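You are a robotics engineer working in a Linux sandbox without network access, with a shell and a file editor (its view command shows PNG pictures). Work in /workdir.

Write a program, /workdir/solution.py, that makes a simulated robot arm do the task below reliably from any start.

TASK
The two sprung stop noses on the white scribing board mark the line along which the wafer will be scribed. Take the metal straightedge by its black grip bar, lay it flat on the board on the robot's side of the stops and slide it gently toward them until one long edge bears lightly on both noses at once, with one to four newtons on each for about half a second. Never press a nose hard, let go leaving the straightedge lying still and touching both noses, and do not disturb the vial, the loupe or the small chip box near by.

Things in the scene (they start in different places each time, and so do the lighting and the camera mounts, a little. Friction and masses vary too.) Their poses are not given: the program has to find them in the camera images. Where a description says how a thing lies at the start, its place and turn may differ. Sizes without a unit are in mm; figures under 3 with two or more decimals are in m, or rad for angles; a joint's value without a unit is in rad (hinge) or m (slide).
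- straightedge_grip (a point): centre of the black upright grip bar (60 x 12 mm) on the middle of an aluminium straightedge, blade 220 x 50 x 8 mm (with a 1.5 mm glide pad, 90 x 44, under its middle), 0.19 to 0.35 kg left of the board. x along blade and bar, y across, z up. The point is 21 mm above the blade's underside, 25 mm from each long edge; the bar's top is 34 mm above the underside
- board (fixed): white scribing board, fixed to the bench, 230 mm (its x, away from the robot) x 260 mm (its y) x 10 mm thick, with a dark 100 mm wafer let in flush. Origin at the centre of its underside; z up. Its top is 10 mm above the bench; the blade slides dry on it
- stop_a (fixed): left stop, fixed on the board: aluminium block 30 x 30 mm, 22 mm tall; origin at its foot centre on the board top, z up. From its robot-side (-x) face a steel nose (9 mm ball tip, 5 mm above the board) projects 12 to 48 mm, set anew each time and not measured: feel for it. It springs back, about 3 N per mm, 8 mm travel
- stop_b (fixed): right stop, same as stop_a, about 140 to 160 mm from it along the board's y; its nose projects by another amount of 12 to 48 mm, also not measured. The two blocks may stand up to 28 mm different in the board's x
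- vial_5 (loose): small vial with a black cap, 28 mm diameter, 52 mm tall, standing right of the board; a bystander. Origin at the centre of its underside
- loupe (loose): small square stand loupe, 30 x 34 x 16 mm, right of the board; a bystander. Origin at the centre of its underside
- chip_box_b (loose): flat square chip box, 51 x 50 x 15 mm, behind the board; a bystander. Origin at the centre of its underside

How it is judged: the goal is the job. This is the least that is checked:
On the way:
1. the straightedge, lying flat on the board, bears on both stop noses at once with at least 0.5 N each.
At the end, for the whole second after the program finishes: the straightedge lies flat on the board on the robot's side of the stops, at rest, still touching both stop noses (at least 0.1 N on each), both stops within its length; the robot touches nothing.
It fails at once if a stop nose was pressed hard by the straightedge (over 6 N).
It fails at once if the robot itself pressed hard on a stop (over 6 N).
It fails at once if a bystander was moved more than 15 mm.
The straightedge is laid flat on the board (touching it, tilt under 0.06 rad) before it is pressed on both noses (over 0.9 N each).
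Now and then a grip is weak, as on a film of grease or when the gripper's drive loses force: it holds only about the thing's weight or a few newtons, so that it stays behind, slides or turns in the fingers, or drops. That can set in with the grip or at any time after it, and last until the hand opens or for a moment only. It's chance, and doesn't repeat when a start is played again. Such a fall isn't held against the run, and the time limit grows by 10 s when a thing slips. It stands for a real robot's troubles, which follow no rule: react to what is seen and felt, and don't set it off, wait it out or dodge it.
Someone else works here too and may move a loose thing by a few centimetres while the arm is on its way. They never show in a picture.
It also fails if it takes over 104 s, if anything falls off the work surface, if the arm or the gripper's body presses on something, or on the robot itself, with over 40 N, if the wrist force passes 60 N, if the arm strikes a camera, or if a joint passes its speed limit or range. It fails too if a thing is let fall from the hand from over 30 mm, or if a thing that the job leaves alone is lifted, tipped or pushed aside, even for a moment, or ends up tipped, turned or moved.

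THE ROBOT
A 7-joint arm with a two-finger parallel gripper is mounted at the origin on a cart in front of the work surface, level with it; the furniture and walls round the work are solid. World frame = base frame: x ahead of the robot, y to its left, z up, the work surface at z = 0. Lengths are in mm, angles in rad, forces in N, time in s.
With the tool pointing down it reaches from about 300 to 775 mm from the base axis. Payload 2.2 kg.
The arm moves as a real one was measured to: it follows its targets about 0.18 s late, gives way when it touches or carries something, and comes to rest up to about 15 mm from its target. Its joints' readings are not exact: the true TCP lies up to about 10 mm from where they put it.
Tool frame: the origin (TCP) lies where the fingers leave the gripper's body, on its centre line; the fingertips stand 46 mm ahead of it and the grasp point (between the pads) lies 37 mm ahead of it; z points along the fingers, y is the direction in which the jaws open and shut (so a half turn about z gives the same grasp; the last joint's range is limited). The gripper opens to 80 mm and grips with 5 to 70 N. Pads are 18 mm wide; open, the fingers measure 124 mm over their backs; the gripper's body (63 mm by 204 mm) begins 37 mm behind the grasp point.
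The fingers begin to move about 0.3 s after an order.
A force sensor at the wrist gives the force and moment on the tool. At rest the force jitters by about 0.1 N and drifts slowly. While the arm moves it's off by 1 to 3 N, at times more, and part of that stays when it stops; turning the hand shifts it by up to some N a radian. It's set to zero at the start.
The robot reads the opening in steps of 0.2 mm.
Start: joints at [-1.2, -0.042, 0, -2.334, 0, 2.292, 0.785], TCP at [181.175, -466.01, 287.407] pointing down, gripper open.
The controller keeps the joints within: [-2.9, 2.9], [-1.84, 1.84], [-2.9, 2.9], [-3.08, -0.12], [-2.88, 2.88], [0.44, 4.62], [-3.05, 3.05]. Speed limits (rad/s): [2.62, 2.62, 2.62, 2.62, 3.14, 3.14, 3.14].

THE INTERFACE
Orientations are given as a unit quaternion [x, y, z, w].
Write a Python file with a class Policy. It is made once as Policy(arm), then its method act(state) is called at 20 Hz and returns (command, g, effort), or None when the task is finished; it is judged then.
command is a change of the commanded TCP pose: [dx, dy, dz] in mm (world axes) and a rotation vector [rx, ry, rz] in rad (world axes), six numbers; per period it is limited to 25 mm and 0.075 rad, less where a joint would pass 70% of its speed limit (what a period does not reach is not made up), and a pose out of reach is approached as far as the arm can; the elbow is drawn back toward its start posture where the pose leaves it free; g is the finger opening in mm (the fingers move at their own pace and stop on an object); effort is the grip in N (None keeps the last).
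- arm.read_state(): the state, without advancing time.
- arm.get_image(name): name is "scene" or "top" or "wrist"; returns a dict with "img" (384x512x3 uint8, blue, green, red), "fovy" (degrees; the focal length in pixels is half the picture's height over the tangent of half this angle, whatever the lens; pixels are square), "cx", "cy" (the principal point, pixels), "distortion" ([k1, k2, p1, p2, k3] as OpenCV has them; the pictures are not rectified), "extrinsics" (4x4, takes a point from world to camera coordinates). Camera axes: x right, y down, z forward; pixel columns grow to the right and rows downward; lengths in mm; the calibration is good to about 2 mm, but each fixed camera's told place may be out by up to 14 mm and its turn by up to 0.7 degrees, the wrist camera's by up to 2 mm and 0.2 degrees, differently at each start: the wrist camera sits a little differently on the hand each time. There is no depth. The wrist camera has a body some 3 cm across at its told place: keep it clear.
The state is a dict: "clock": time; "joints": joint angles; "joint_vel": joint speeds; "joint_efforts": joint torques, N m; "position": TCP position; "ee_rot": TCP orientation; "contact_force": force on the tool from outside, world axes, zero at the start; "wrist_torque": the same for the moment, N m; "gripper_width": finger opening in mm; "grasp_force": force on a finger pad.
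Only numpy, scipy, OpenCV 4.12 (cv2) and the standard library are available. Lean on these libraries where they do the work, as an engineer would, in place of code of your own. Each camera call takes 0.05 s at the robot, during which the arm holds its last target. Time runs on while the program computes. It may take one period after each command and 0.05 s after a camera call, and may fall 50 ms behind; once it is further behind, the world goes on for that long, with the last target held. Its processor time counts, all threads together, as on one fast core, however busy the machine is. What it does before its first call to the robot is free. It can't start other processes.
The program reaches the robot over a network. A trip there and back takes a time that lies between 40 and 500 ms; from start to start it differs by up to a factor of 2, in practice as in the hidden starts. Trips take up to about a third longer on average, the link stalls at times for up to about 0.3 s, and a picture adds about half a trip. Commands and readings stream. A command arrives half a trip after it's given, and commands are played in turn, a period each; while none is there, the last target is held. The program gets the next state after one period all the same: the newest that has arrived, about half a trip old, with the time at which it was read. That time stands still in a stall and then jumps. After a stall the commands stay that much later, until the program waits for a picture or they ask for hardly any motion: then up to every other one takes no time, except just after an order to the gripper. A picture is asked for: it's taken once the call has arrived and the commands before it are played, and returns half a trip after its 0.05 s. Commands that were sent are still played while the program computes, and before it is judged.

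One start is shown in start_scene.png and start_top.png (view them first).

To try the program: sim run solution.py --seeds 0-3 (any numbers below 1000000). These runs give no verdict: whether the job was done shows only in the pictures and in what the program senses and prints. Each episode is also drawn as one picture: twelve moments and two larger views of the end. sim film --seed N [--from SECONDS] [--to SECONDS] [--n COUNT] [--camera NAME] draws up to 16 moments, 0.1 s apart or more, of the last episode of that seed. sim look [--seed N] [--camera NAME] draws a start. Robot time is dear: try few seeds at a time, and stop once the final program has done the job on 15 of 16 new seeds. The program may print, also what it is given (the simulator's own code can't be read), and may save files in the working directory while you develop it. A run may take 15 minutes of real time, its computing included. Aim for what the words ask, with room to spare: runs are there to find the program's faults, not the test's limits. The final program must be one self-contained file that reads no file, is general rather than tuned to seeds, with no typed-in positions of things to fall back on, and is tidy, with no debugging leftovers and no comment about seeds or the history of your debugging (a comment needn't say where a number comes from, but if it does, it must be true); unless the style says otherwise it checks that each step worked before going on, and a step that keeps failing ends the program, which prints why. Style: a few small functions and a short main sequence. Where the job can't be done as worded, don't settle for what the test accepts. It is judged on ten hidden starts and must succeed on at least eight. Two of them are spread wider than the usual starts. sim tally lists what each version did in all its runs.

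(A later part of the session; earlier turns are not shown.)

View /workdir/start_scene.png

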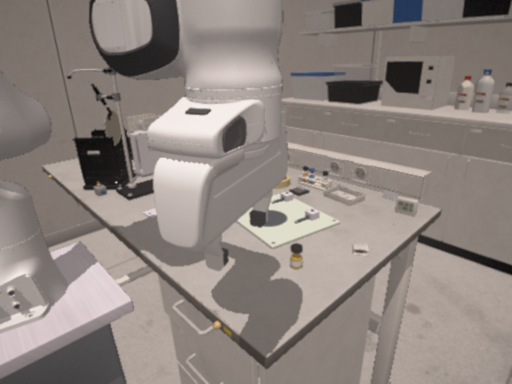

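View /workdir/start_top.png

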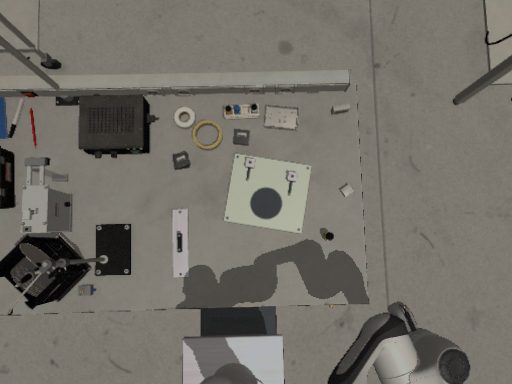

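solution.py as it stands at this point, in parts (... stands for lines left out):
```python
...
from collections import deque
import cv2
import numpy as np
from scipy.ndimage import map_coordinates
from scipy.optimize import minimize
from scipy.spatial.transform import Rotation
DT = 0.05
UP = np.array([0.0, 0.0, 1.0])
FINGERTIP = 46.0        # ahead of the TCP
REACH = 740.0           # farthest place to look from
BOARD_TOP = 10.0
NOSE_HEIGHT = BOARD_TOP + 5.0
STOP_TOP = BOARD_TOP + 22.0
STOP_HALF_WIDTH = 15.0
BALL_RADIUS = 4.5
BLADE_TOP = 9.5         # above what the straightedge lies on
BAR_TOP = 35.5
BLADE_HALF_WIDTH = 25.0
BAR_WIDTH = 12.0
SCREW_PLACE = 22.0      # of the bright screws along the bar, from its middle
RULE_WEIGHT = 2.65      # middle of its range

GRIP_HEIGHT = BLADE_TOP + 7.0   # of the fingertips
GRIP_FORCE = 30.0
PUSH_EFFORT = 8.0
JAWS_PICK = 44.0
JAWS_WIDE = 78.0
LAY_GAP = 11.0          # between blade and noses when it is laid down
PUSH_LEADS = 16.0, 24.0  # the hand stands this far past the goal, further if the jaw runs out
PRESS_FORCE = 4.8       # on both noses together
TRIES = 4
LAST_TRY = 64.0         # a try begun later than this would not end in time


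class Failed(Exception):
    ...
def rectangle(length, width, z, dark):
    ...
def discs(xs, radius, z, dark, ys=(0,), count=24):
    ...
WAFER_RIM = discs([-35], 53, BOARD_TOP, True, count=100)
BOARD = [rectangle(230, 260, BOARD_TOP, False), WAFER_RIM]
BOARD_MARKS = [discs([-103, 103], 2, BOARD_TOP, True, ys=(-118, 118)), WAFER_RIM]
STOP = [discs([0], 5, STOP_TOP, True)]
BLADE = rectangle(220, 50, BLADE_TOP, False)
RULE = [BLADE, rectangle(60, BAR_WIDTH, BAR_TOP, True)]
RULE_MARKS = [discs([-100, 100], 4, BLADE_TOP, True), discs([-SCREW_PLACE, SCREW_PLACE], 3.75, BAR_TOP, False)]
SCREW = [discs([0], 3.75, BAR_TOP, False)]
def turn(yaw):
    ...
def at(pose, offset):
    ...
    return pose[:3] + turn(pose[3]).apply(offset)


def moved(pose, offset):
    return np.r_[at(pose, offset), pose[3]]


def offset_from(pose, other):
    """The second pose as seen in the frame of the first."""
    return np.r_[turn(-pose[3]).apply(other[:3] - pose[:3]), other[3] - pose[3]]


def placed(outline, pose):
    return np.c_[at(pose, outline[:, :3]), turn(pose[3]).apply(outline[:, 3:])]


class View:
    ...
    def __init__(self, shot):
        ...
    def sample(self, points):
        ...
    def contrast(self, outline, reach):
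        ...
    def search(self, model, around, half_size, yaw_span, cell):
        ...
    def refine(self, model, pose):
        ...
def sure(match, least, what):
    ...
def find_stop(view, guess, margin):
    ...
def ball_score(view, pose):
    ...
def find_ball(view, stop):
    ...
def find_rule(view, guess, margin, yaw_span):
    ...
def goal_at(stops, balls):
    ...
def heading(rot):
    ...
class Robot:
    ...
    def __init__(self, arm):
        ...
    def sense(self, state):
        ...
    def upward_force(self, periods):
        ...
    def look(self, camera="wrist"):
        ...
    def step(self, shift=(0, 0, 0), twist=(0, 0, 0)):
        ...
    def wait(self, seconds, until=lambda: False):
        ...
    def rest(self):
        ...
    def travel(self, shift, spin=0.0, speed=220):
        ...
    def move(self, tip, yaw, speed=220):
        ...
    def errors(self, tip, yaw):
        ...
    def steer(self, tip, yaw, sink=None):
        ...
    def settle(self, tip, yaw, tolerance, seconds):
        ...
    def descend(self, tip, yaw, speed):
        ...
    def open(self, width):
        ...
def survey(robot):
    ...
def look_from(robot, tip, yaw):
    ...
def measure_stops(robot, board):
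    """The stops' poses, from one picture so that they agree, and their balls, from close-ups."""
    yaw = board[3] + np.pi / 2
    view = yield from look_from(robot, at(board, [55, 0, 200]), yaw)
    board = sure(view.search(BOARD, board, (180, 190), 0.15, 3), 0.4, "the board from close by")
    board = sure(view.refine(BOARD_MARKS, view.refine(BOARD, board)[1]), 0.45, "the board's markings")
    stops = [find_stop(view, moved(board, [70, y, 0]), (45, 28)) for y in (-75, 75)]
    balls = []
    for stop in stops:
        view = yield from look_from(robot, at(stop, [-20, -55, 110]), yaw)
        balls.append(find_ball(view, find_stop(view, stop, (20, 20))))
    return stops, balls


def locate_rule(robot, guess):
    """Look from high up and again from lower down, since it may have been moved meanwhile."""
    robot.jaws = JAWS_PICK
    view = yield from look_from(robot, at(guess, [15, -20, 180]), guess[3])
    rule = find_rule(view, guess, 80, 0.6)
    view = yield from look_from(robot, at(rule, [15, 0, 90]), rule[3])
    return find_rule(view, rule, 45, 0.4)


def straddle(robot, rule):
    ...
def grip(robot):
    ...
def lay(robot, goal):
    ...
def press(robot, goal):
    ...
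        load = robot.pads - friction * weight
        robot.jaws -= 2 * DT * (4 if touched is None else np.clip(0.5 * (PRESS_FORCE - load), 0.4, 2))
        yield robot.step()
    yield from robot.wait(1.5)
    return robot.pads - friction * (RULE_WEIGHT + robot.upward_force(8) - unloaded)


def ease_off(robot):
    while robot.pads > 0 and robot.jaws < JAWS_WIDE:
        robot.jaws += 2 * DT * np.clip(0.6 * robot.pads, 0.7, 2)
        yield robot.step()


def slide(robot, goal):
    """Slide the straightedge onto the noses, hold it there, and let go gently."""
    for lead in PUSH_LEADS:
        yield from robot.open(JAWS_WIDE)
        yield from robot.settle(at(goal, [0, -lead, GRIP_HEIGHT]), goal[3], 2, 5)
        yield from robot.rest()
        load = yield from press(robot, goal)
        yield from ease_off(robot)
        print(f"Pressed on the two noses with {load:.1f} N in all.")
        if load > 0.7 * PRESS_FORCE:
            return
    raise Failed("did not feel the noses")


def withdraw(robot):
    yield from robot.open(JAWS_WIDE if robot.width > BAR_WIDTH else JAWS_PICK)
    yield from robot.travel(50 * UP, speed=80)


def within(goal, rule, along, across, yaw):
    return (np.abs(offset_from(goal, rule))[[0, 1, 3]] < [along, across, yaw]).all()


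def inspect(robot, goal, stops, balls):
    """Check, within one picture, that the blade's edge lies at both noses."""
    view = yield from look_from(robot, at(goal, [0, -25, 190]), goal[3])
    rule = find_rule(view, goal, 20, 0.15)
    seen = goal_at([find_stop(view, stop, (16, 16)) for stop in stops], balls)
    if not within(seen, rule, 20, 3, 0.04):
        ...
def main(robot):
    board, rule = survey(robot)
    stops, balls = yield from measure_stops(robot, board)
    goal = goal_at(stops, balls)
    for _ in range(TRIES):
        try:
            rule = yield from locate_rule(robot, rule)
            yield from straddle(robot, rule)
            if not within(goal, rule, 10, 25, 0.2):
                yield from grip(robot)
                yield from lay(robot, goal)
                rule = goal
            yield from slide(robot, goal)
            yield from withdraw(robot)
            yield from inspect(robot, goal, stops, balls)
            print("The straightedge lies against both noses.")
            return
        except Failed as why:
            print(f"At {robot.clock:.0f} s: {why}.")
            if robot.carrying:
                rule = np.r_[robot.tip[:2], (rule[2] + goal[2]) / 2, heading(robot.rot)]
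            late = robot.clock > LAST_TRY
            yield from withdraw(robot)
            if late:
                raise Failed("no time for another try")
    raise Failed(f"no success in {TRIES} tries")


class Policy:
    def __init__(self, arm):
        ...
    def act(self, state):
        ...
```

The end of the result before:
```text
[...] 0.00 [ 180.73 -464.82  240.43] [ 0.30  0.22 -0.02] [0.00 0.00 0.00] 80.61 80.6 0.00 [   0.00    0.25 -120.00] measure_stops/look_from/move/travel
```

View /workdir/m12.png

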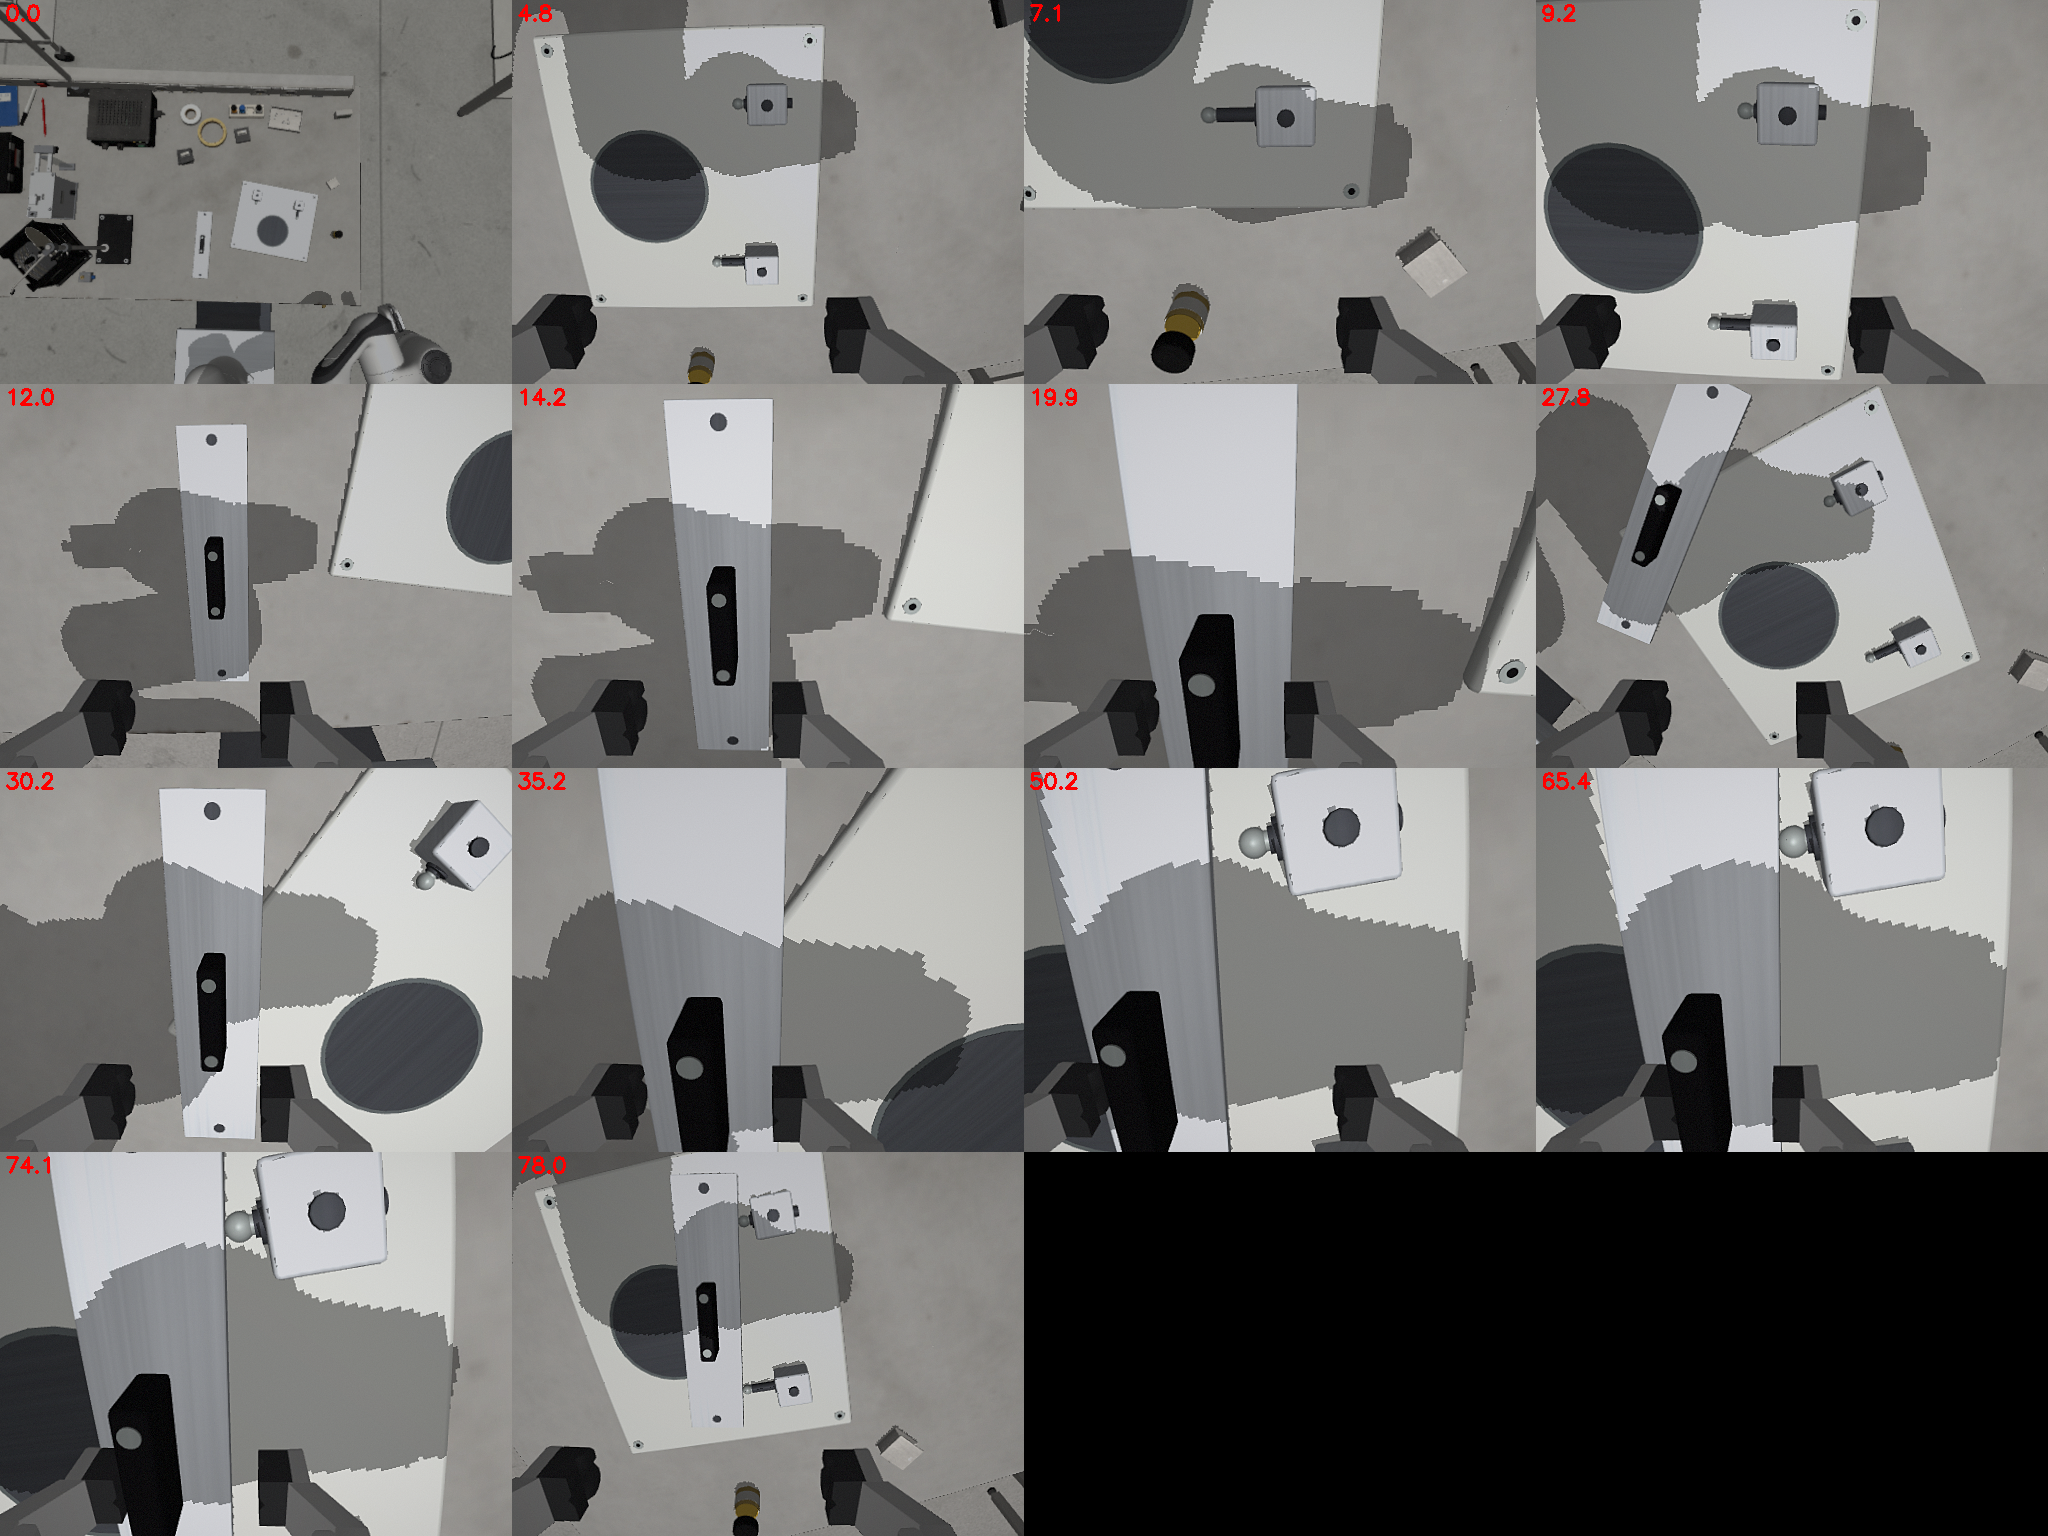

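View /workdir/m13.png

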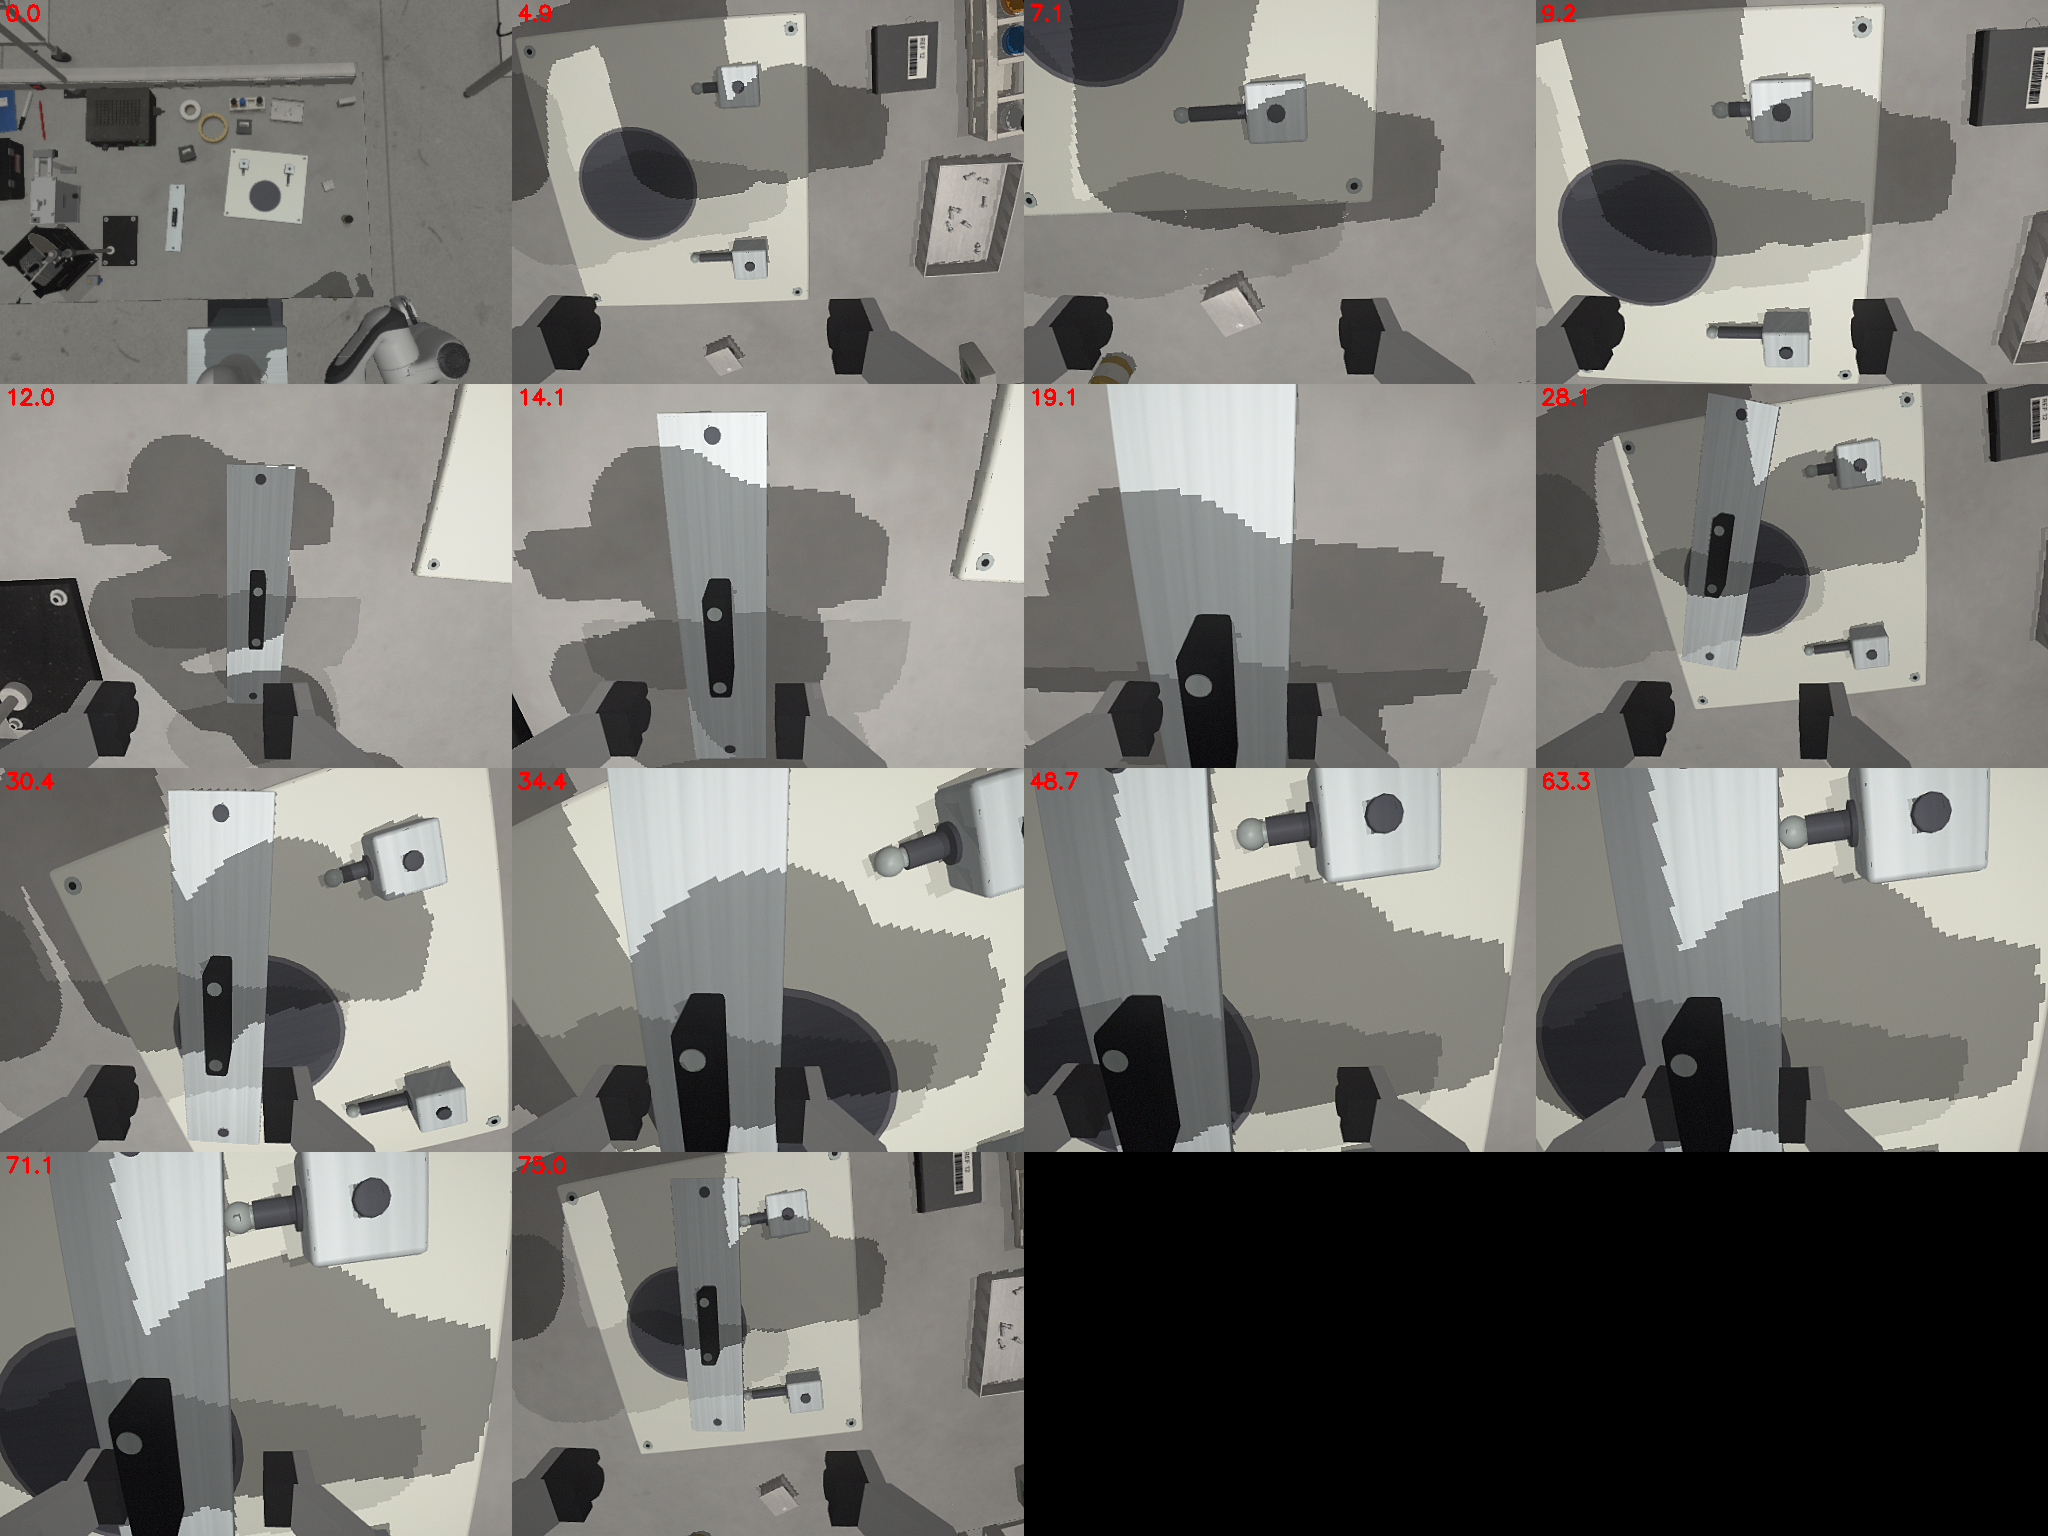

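```bash
cd /workdir; python3 - <<'E'
s=open('solution.py').read()
def rep(a,b):
    global s
    assert s.count(a)==1,a
    s=s.replace(a,b)
rep('at(stop, [-20, -55, 110])','at(stop, [-45, -55, 110])')
rep('find_rule(view, guess, 80, 0.6)','find_rule(view, guess, 100, 0.75)')
rep('''    for lead in PUSH_LEADS:
        yield from robot.open(JAWS_WIDE)
''','''    yield from robot.open(JAWS_WIDE)
    for lead in PUSH_LEADS:
''')
rep('''        yield from ease_off(robot)
''','''        yield from ease_off(robot)
        yield from robot.open(JAWS_WIDE)
''')
rep('robot.open(JAWS_WIDE if robot.width > BAR_WIDTH else JAWS_PICK)','robot.open(max(robot.jaws, JAWS_PICK))')
rep('''def ease_off(robot):
''','''def ease_off(robot):
    """Draw the jaw back so slowly that the blade follows it until friction holds the springs."""
''')
rep('''def within(goal, rule, along, across, yaw):
    return (np.abs(offset_from(goal, rule))[[0, 1, 3]] < [along, across, yaw]).all()


''','')
rep('''def offset_from(pose, other):
    """The second pose as seen in the frame of the first."""
    return np.r_[turn(-pose[3]).apply(other[:3] - pose[:3]), other[3] - pose[3]]
''','''def within(pose, other, along, across, yaw):
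    """Whether another pose lies within these distances of a pose, measured in its frame."""
    x, y, _ = turn(-pose[3]).apply(other[:3] - pose[:3])
    return abs(x) < along and abs(y) < across and abs(other[3] - pose[3]) < yaw
''')
rep('''            if not within(goal, rule, 10, 25, 0.2):
''','''            if not within(goal, rule, 10, 25, 0.2):     # else it already lies ready on the board
''')
rep('''            if robot.carrying:
''','''            if robot.carrying:      # it lies below the hand, on the bench or on the board
''')
rep('PUSH_LEADS = 16.0, 24.0  #','PUSH_LEADS = (16, 24)   #')
open('solution.py','w').write(s)
E
cat solution.py; sim run solution.py --seeds 100-103
```

```text
"""Lay a straightedge on the scribing board and slide it lightly against two sprung noses.

The cameras find the things; touch finds the board and the noses. The arm's joints stick too
much for fine pushing, so for the slide the arm stands still and one slowly closing jaw pushes
the grip bar. The blade is then free to swivel and share the load between the noses. The load
is taken off slowly, so that friction keeps the blade against the springs.

Units are mm, rad, N and s. The pose of a thing is [x, y, z, yaw]; "rule" is the straightedge.
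"""
from collections import deque

import cv2
import numpy as np
from scipy.ndimage import map_coordinates
from scipy.optimize import minimize
from scipy.spatial.transform import Rotation

DT = 0.05
UP = np.array([0.0, 0.0, 1.0])
FINGERTIP = 46.0        # ahead of the TCP
REACH = 740.0           # farthest place to look from

BOARD_TOP = 10.0
NOSE_HEIGHT = BOARD_TOP + 5.0
STOP_TOP = BOARD_TOP + 22.0
STOP_HALF_WIDTH = 15.0
BALL_RADIUS = 4.5
BLADE_TOP = 9.5         # above what the straightedge lies on
BAR_TOP = 35.5
BLADE_HALF_WIDTH = 25.0
BAR_WIDTH = 12.0
SCREW_PLACE = 22.0      # of the bright screws along the bar, from its middle
RULE_WEIGHT = 2.65      # middle of its range

GRIP_HEIGHT = BLADE_TOP + 7.0   # of the fingertips
GRIP_FORCE = 30.0
PUSH_EFFORT = 8.0
JAWS_PICK = 44.0
JAWS_WIDE = 78.0
LAY_GAP = 11.0          # between blade and noses when it is laid down
PUSH_LEADS = (16, 24)   # the hand stands this far past the goal, further if the jaw runs out
PRESS_FORCE = 4.8       # on both noses together
TRIES = 4
LAST_TRY = 64.0         # a try begun later than this would not end in time


class Failed(Exception):
    """A step did not work."""


# ---------------------------------------------------------------- seeing
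# An outline is an array of rows [point, normal], with the normal toward the brighter side.

def rectangle(length, width, z, dark):
    rows = [(t, s * width / 2, z, 0, s, 0) for t in np.arange(2 - length / 2, length / 2, 4) for s in (-1, 1)]
    rows += [(s * length / 2, t, z, s, 0, 0) for t in np.arange(2 - width / 2, width / 2, 4) for s in (-1, 1)]
    return np.array(rows) * np.repeat([1, 1 if dark else -1], 3)


def discs(xs, radius, z, dark, ys=(0,), count=24):
    angles = np.linspace(0, 2 * np.pi, count, endpoint=False)
    out = np.c_[np.cos(angles), np.sin(angles), np.zeros(count)]
    return np.vstack([np.c_[[x, y, z] + radius * out, out if dark else -out] for x in xs for y in ys])


WAFER_RIM = discs([-35], 53, BOARD_TOP, True, count=100)
BOARD = [rectangle(230, 260, BOARD_TOP, False), WAFER_RIM]
BOARD_MARKS = [discs([-103, 103], 2, BOARD_TOP, True, ys=(-118, 118)), WAFER_RIM]
STOP = [discs([0], 5, STOP_TOP, True)]
BLADE = rectangle(220, 50, BLADE_TOP, False)
RULE = [BLADE, rectangle(60, BAR_WIDTH, BAR_TOP, True)]
RULE_MARKS = [discs([-100, 100], 4, BLADE_TOP, True), discs([-SCREW_PLACE, SCREW_PLACE], 3.75, BAR_TOP, False)]
SCREW = [discs([0], 3.75, BAR_TOP, False)]


def turn(yaw):
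    return Rotation.from_euler("z", yaw)


def at(pose, offset):
    """World position of points given in the frame of a pose."""
    return pose[:3] + turn(pose[3]).apply(offset)


def moved(pose, offset):
    return np.r_[at(pose, offset), pose[3]]


def within(pose, other, along, across, yaw):
    """Whether another pose lies within these distances of a pose, measured in its frame."""
    x, y, _ = turn(-pose[3]).apply(other[:3] - pose[:3])
    return abs(x) < along and abs(y) < across and abs(other[3] - pose[3]) < yaw


def placed(outline, pose):
    return np.c_[at(pose, outline[:, :3]), turn(pose[3]).apply(outline[:, 3:])]


class View:
    """One picture, as log brightness so that edges count the same in light and in shadow."""

    def __init__(self, shot):
        self.shot = shot
        self.grey = np.log(shot["img"].mean(axis=2, dtype=np.float32) + 10)

    def sample(self, points):
        """Brightness at world points; NaN outside the picture."""
        shot = self.shot
        focal = len(self.grey) / 2 / np.tan(np.radians(shot["fovy"]) / 2)
        extrinsics = np.asarray(shot["extrinsics"])
        ray = points @ extrinsics[:3, :3].T + extrinsics[:3, 3]
        x, y = ray[..., 0] / ray[..., 2], ray[..., 1] / ray[..., 2]
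        scale = focal * (1 + shot["distortion"][0] * np.minimum(x * x + y * y, 2))
        return map_coordinates(self.grey, [y * scale + shot["cy"], x * scale + shot["cx"]], order=1, cval=np.nan)

    def contrast(self, outline, reach):
        """Step in brightness across each point of an outline, from -1 to 1."""
        points, across = outline[:, :3], reach * outline[:, 3:]
        step = np.nan_to_num(self.sample(points + across) - self.sample(points - across))
        return step / (np.abs(step) + 0.15)

    def search(self, model, around, half_size, yaw_span, cell):
        """Best score and pose of a model over a grid of places and turns about a pose."""
        axes = [np.arange(-half, half + 1, cell) for half in half_size]
        grid = np.stack(np.meshgrid(*axes, [0.0], indexing="ij"), axis=-1)[:, :, 0]
        grid = at(around, grid.reshape(-1, 3)).reshape(grid.shape)
        fields = []
        for outline in model:
            plan = cv2.GaussianBlur(self.sample(grid + outline[0, 2] * UP), (3, 3), 0.8)
            slope = np.nan_to_num(np.gradient(plan))
            fields.append(slope / (np.hypot(*slope) + 0.02))
        best = (-np.inf, around)
        for yaw in np.linspace(-yaw_span, yaw_span, 1 + int(2 * yaw_span * 60 / cell)):
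            score = 0
            for outline, field in zip(model, fields):
                turned = placed(outline, np.array([0, 0, 0, yaw]))
                cells = np.rint(turned[:, :2] / cell).astype(int)
                middle = np.abs(cells).max(axis=0)
                for axis in (0, 1):
                    kernel = np.zeros(2 * middle + 1, np.float32)
                    np.add.at(kernel, tuple((cells + middle).T), turned[:, 3 + axis] / len(outline) / len(model))
                    score = score + cv2.filter2D(field[axis], -1, kernel, borderType=cv2.BORDER_CONSTANT)
            peak = np.unravel_index(score.argmax(), score.shape)
            if score[peak] > best[0]:
                best = (score[peak], np.r_[grid[peak], around[3] + yaw])
        return best

    def refine(self, model, pose):
        """Score and pose, height included, of the model's best fit near a pose."""
        outline, unit = np.vstack(model), np.array([1, 1, 2, 0.01])
        for reach in (4, 2, 1):
            simplex = np.vstack([np.zeros(4), reach * np.eye(4)])
            fit = minimize(lambda q: -self.contrast(placed(outline, pose + q * unit), reach).mean(), simplex[0],
                           method="Nelder-Mead", options={"initial_simplex": simplex, "xatol": 0.05, "fatol": 1e-3})
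            pose = pose + fit.x * unit
        return -fit.fun, pose


def sure(match, least, what):
    """What a (score, found) match found, provided that the score is good enough."""
    score, found = match
    if score < least:
        raise Failed(f"cannot see {what} (match {score:.2f})")
    return found


def find_stop(view, guess, margin):
    return sure(view.search(STOP, guess, margin, 0, 0.5), 0.6, "a stop")


def ball_score(view, pose):
    """How much a place looks like a nose's ball: a light, round end to a dark sleeve."""
    ball = discs([0], BALL_RADIUS, NOSE_HEIGHT, False)
    sleeve = np.array([(x, 3.7 * s, NOSE_HEIGHT, 0, s, 0) for x in (5, 6, 7, 8) for s in (-1, 1)])
    parts = ball[ball[:, 0] < 0], ball[ball[:, 0] > 0.8 * BALL_RADIUS], sleeve
    front, neck, sides = (view.contrast(placed(part, pose), 1.0) for part in parts)
    right, middle, left = view.sample(at(pose, [[0, y, NOSE_HEIGHT] for y in (-7, 0, 7)]))
    too_dark = np.fmax((right + left) / 2 - middle - 0.3, 0)
    return (np.abs(front).mean() + neck.mean() + sides.mean()) / 3 - too_dark


def find_ball(view, stop):
    """Place of a nose's ball in its stop's frame."""
    places = [(x, y, 0) for x in BALL_RADIUS - STOP_HALF_WIDTH - np.arange(10, 51, 0.5) for y in (-1, 0, 1)]
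    x, _, _ = sure(max((ball_score(view, moved(stop, place)), place) for place in places), 0.35, "a nose")
    return np.array([x, 0, 0])


def find_rule(view, guess, margin, yaw_span):
    rough = view.search([BLADE] + RULE_MARKS, guess, (115 + margin, 60 + margin), yaw_span, 2)[1]
    return sure(view.refine(RULE_MARKS, rough), 0.4, "the straightedge from close by")


def goal_at(stops, balls):
    """Pose of the straightedge when it touches both noses, its y pointing away from them."""
    right, left = (at(stop, ball) for stop, ball in zip(stops, balls))
    line = np.r_[(right + left) / 2, np.arctan2(left[1] - right[1], left[0] - right[0])]
    return moved(line, [0, BALL_RADIUS + BLADE_HALF_WIDTH, BOARD_TOP])


# ---------------------------------------------------------------- moving and feeling

def heading(rot):
    return rot.as_euler("xyz")[2]


class Robot:
    """Moves the point between the fingertips, hand down. Motions are generators of commands."""

    def __init__(self, arm):
        self.arm = arm
        self.forces = deque(maxlen=20)
        self.sense(arm.read_state())
        self.target, self.target_rot = self.tip, self.rot
        self.jaws, self.effort = self.width, GRIP_FORCE
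        self.carrying = False

    def sense(self, state):
        self.clock, self.width = state["clock"], state["gripper_width"]
        self.pads = 2 * state["grasp_force"]    # the reading is the mean of the two pads
        self.rot = Rotation.from_quat(state["ee_rot"])
        self.tip = state["position"] + self.rot.apply(FINGERTIP * UP)
        self.forces.append(state["contact_force"])

    def upward_force(self, periods):
        return np.mean(list(self.forces)[-periods:], axis=0)[2]

    def look(self, camera="wrist"):
        return View(self.arm.get_image(camera))

    def step(self, shift=(0, 0, 0), twist=(0, 0, 0)):
        """The command that shifts the fingertips' target and turns the hand about it."""
        if self.carrying and self.width < BAR_WIDTH - 4:
            raise Failed("the straightedge slipped out of the fingers")
        rot = Rotation.from_rotvec(twist) * self.target_rot
        swing = self.target_rot.apply(FINGERTIP * UP) - rot.apply(FINGERTIP * UP)
        self.target, self.target_rot = self.target + shift, rot
        return np.r_[shift + swing, twist]

    def wait(self, seconds, until=lambda: False):
        end = self.clock + seconds
        while self.clock < end and not until():
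            yield self.step()

    def rest(self):
        """Wait until the commands under way are played and the arm stands still."""
        start, trail = self.clock, deque(maxlen=5)
        while self.clock < start + 3:
            trail.append((self.clock, self.tip))
            then, where = trail[0]
            if then > start + 0.5 and np.linalg.norm(self.tip - where) < 4 * (self.clock - then):
                return
            yield self.step()

    def travel(self, shift, spin=0.0, speed=220):
        seconds = 0.4 + max(np.linalg.norm(shift) / speed, abs(spin) / 1.0)
        progress = (1 - np.cos(np.linspace(0, np.pi, 1 + round(seconds / DT)))) / 2
        for share in np.diff(progress):
            yield self.step(share * shift, share * spin * UP)

    def move(self, tip, yaw, speed=220):
        yield from self.travel(tip - self.target, yaw - heading(self.target_rot), speed)
        yield from self.rest()

    def errors(self, tip, yaw):
        wanted = Rotation.from_euler("xyz", [np.pi, 0, yaw])
        return tip - self.tip, (wanted * self.rot.inv()).as_rotvec()

    def steer(self, tip, yaw, sink=None):
        """One period of trimming away the arm's sag; with a sinking speed, only sideways."""
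        shift, twist = self.errors(tip, yaw)
        velocity = np.clip(0.9 * shift, -12, 12)
        if sink:
            velocity[2] = -sink
        return self.step(DT * velocity, DT * 0.9 * twist)

    def settle(self, tip, yaw, tolerance, seconds):
        for _ in range(round(seconds / DT)):
            shift, twist = self.errors(tip, yaw)
            if np.linalg.norm(shift) < tolerance and np.linalg.norm(twist) < 0.012 * tolerance:
                return
            yield self.steer(tip, yaw)

    def descend(self, tip, yaw, speed):
        """Go down to a point. If the hand meets something, ease off and return True."""
        free = self.upward_force(8)
        for _ in range(round(((self.tip[2] - tip[2] + 20) / speed + 1) / DT)):
            if self.upward_force(3) > free + 5:
                yield from self.travel((self.tip[2] + 2 - self.target[2]) * UP)
                return True
            if self.tip[2] < tip[2]:
                break
            yield self.steer(tip, yaw, sink=speed)
        return False

    def open(self, width):
        self.jaws, self.carrying = width, False
        yield from self.wait(2.5, until=lambda: abs(self.width - width) < 2)


# ---------------------------------------------------------------- the job

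def survey(robot):
    """Rough poses of the board and the straightedge, from anywhere within the arm's reach."""
    view = robot.look("top")
    area = np.array([540.0, 0, 0, 0]), (330, 540)
    board = sure(view.search(BOARD, *area, 0.7, 3), 0.45, "the board")
    rule = sure(view.search(RULE, *area, 0.9, 3), 0.45, "the straightedge")
    return board, rule


def look_from(robot, tip, yaw):
    tip[:2] *= min(1, REACH / np.linalg.norm(tip[:2]))
    yield from robot.move(tip, yaw)
    return robot.look()


def measure_stops(robot, board):
    """The stops' poses, from one picture so that they agree, and their balls, from close-ups."""
    yaw = board[3] + np.pi / 2
    view = yield from look_from(robot, at(board, [55, 0, 200]), yaw)
    board = sure(view.search(BOARD, board, (180, 190), 0.15, 3), 0.4, "the board from close by")
    board = sure(view.refine(BOARD_MARKS, view.refine(BOARD, board)[1]), 0.45, "the board's markings")
    stops = [find_stop(view, moved(board, [70, y, 0]), (45, 28)) for y in (-75, 75)]
    balls = []
    for stop in stops:
        view = yield from look_from(robot, at(stop, [-45, -55, 110]), yaw)
        balls.append(find_ball(view, find_stop(view, stop, (20, 20))))
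    return stops, balls


def locate_rule(robot, guess):
    """Look from high up and again from lower down, since it may have been moved meanwhile."""
    robot.jaws = JAWS_PICK
    view = yield from look_from(robot, at(guess, [15, -20, 180]), guess[3])
    rule = find_rule(view, guess, 100, 0.75)
    view = yield from look_from(robot, at(rule, [15, 0, 90]), rule[3])
    return find_rule(view, rule, 45, 0.4)


def straddle(robot, rule):
    """Lower the open fingers to either side of the grip bar."""
    yield from robot.move(at(rule, [0, 0, BAR_TOP + 18]), rule[3])
    yield from robot.settle(at(rule, [0, 0, BAR_TOP + 12]), rule[3], 5, 2)
    if (yield from robot.descend(at(rule, [0, 0, GRIP_HEIGHT + 8]), rule[3], 20)):
        raise Failed("the fingers met something on the way down")
    yield from robot.settle(at(rule, [0, 0, GRIP_HEIGHT]), rule[3], 1.5, 2)
    screw = moved(rule, [SCREW_PLACE, 0, 0])
    sure(robot.look().search(SCREW, screw, (10, 10), 0, 0.5), 0.55, "the grip bar between the fingers")


def grip(robot):
    robot.jaws, robot.effort = 0, GRIP_FORCE
    yield from robot.wait(2.5, until=lambda: robot.pads > GRIP_FORCE or robot.width < BAR_WIDTH + 1)
    yield from robot.wait(0.3)
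    if abs(robot.width - BAR_WIDTH) > 3:
        raise Failed(f"the jaws closed to {robot.width:.0f} mm, not on the grip bar")
    robot.carrying = True


def lay(robot, goal):
    """Carry the straightedge over and set it down on the board, short of the noses."""
    yield from robot.travel(60 * UP, speed=70)
    yield from robot.move(at(goal, [0, LAY_GAP + 8, GRIP_HEIGHT + 45]), goal[3], speed=140)
    yield from robot.settle(at(goal, [0, LAY_GAP, GRIP_HEIGHT + 32]), goal[3], 4, 2)
    if not (yield from robot.descend(at(goal, [0, LAY_GAP, BLADE_TOP - 6]), goal[3], 12)):
        raise Failed("did not feel the board")


def press(robot, goal):
    """Push the bar with the rear jaw until the noses bear the wanted load; return that load.

    The load is the pad's force less the blade's friction, which is measured while the blade
    still slides freely and grows as the pad bears down on the bar.
    """
    robot.effort = PUSH_EFFORT
    ahead = turn(goal[3]).apply([0, -1, 0])
    unloaded = robot.upward_force(8)
    friction, touched, load = 0.4, None, 0
    while load < PRESS_FORCE - 0.4 and robot.jaws > BAR_WIDTH + 2:
        pad = robot.tip @ ahead - robot.width / 2
        weight = max(RULE_WEIGHT + robot.upward_force(5) - unloaded, 1)
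        if robot.pads < 0.2:
            touched = None
        elif touched is None:
            touched = pad
        elif 1 < pad - touched < 3:
            friction += 0.2 * (min(robot.pads / weight, 0.7) - friction)
        load = robot.pads - friction * weight
        robot.jaws -= 2 * DT * (4 if touched is None else np.clip(0.5 * (PRESS_FORCE - load), 0.4, 2))
        yield robot.step()
    yield from robot.wait(1.5)
    return robot.pads - friction * (RULE_WEIGHT + robot.upward_force(8) - unloaded)


def ease_off(robot):
    """Draw the jaw back so slowly that the blade follows it until friction holds the springs."""
    while robot.pads > 0 and robot.jaws < JAWS_WIDE:
        robot.jaws += 2 * DT * np.clip(0.6 * robot.pads, 0.7, 2)
        yield robot.step()


def slide(robot, goal):
    """Slide the straightedge onto the noses, hold it there, and let go gently."""
    yield from robot.open(JAWS_WIDE)
    for lead in PUSH_LEADS:
        yield from robot.settle(at(goal, [0, -lead, GRIP_HEIGHT]), goal[3], 2, 5)
        yield from robot.rest()
        load = yield from press(robot, goal)
        yield from ease_off(robot)
        yield from robot.open(JAWS_WIDE)
        print(f"Pressed on the two noses with {load:.1f} N in all.")
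        if load > 0.7 * PRESS_FORCE:
            return
    raise Failed("did not feel the noses")


def withdraw(robot):
    yield from robot.open(max(robot.jaws, JAWS_PICK))
    yield from robot.travel(50 * UP, speed=80)


def inspect(robot, goal, stops, balls):
    """Check, within one picture, that the blade's edge lies at both noses."""
    view = yield from look_from(robot, at(goal, [0, -25, 190]), goal[3])
    rule = find_rule(view, goal, 20, 0.15)
    seen = goal_at([find_stop(view, stop, (16, 16)) for stop in stops], balls)
    if not within(seen, rule, 20, 3, 0.04):
        raise Failed("the straightedge does not lie against both noses")


def main(robot):
    board, rule = survey(robot)
    stops, balls = yield from measure_stops(robot, board)
    goal = goal_at(stops, balls)
    for _ in range(TRIES):
        try:
            rule = yield from locate_rule(robot, rule)
            yield from straddle(robot, rule)
            if not within(goal, rule, 10, 25, 0.2):     # else it already lies ready on the board
                yield from grip(robot)
                yield from lay(robot, goal)
                rule = goal
            yield from slide(robot, goal)
            yield from withdraw(robot)
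            yield from inspect(robot, goal, stops, balls)
            print("The straightedge lies against both noses.")
            return
        except Failed as why:
            print(f"At {robot.clock:.0f} s: {why}.")
            if robot.carrying:      # it lies below the hand, on the bench or on the board
                rule = np.r_[robot.tip[:2], (rule[2] + goal[2]) / 2, heading(robot.rot)]
            late = robot.clock > LAST_TRY
            yield from withdraw(robot)
            if late:
                raise Failed("no time for another try")
    raise Failed(f"no success in {TRIES} tries")


class Policy:
    def __init__(self, arm):
        cv2.setNumThreads(1)
        self.robot = Robot(arm)
        self.commands = main(self.robot)

    def act(self, state):
        self.robot.sense(state)
        try:
            return next(self.commands), self.robot.jaws, self.robot.effort
        except StopIteration:
            return None
        except Failed as why:
            print(f"Giving up: {why}.")
            return None
seed 100: ran (64.35 s, 1.56 s of it while the program computed)
  peaks (forces smoothed over 0.04 s; joint_speed as a share of its limit): {'wrist_N': 10.92, 'joint_speed': 0.44}
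  printed:
    Pressed on the two noses with 4.5 N in all.
    The straightedge lies against both noses.
seed 101: ran (68.76 s, 1.54 s of it while the program computed)
  peaks (forces smoothed over 0.04 s; joint_speed as a share of its limit): {'wrist_N': 14.7, 'joint_speed': 0.51}
  printed:
    Pressed on the two noses with 4.3 N in all.
    The straightedge lies against both noses.
seed 102: ran (65.38 s, 1.49 s of it while the program computed)
  peaks (forces smoothed over 0.04 s; joint_speed as a share of its limit): {'wrist_N': 14.26, 'joint_speed': 0.49}; upsets: ['straightedge was moved 26 mm at 10.3 s']
  printed:
    Pressed on the two noses with 4.4 N in all.
    The straightedge lies against both noses.
seed 103: ran (63.78 s, 1.52 s of it while the program computed)
  peaks (forces smoothed over 0.04 s; joint_speed as a share of its limit): {'wrist_N': 9.69, 'joint_speed': 0.51}; upsets: ['straightedge was moved 18 mm at 8.9 s']
  printed:
    Pressed on the two noses with 4.2 N in all.
    The straightedge lies against both noses.
seed 100 drawn, picture: /workdir/pics/film_28_100.png
seed 101 drawn, picture: /workdir/pics/film_28_101.png
seed 102 drawn, picture: /workdir/pics/film_28_102.png
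seed 103 drawn, picture: /workdir/pics/film_28_103.png
4 run
```

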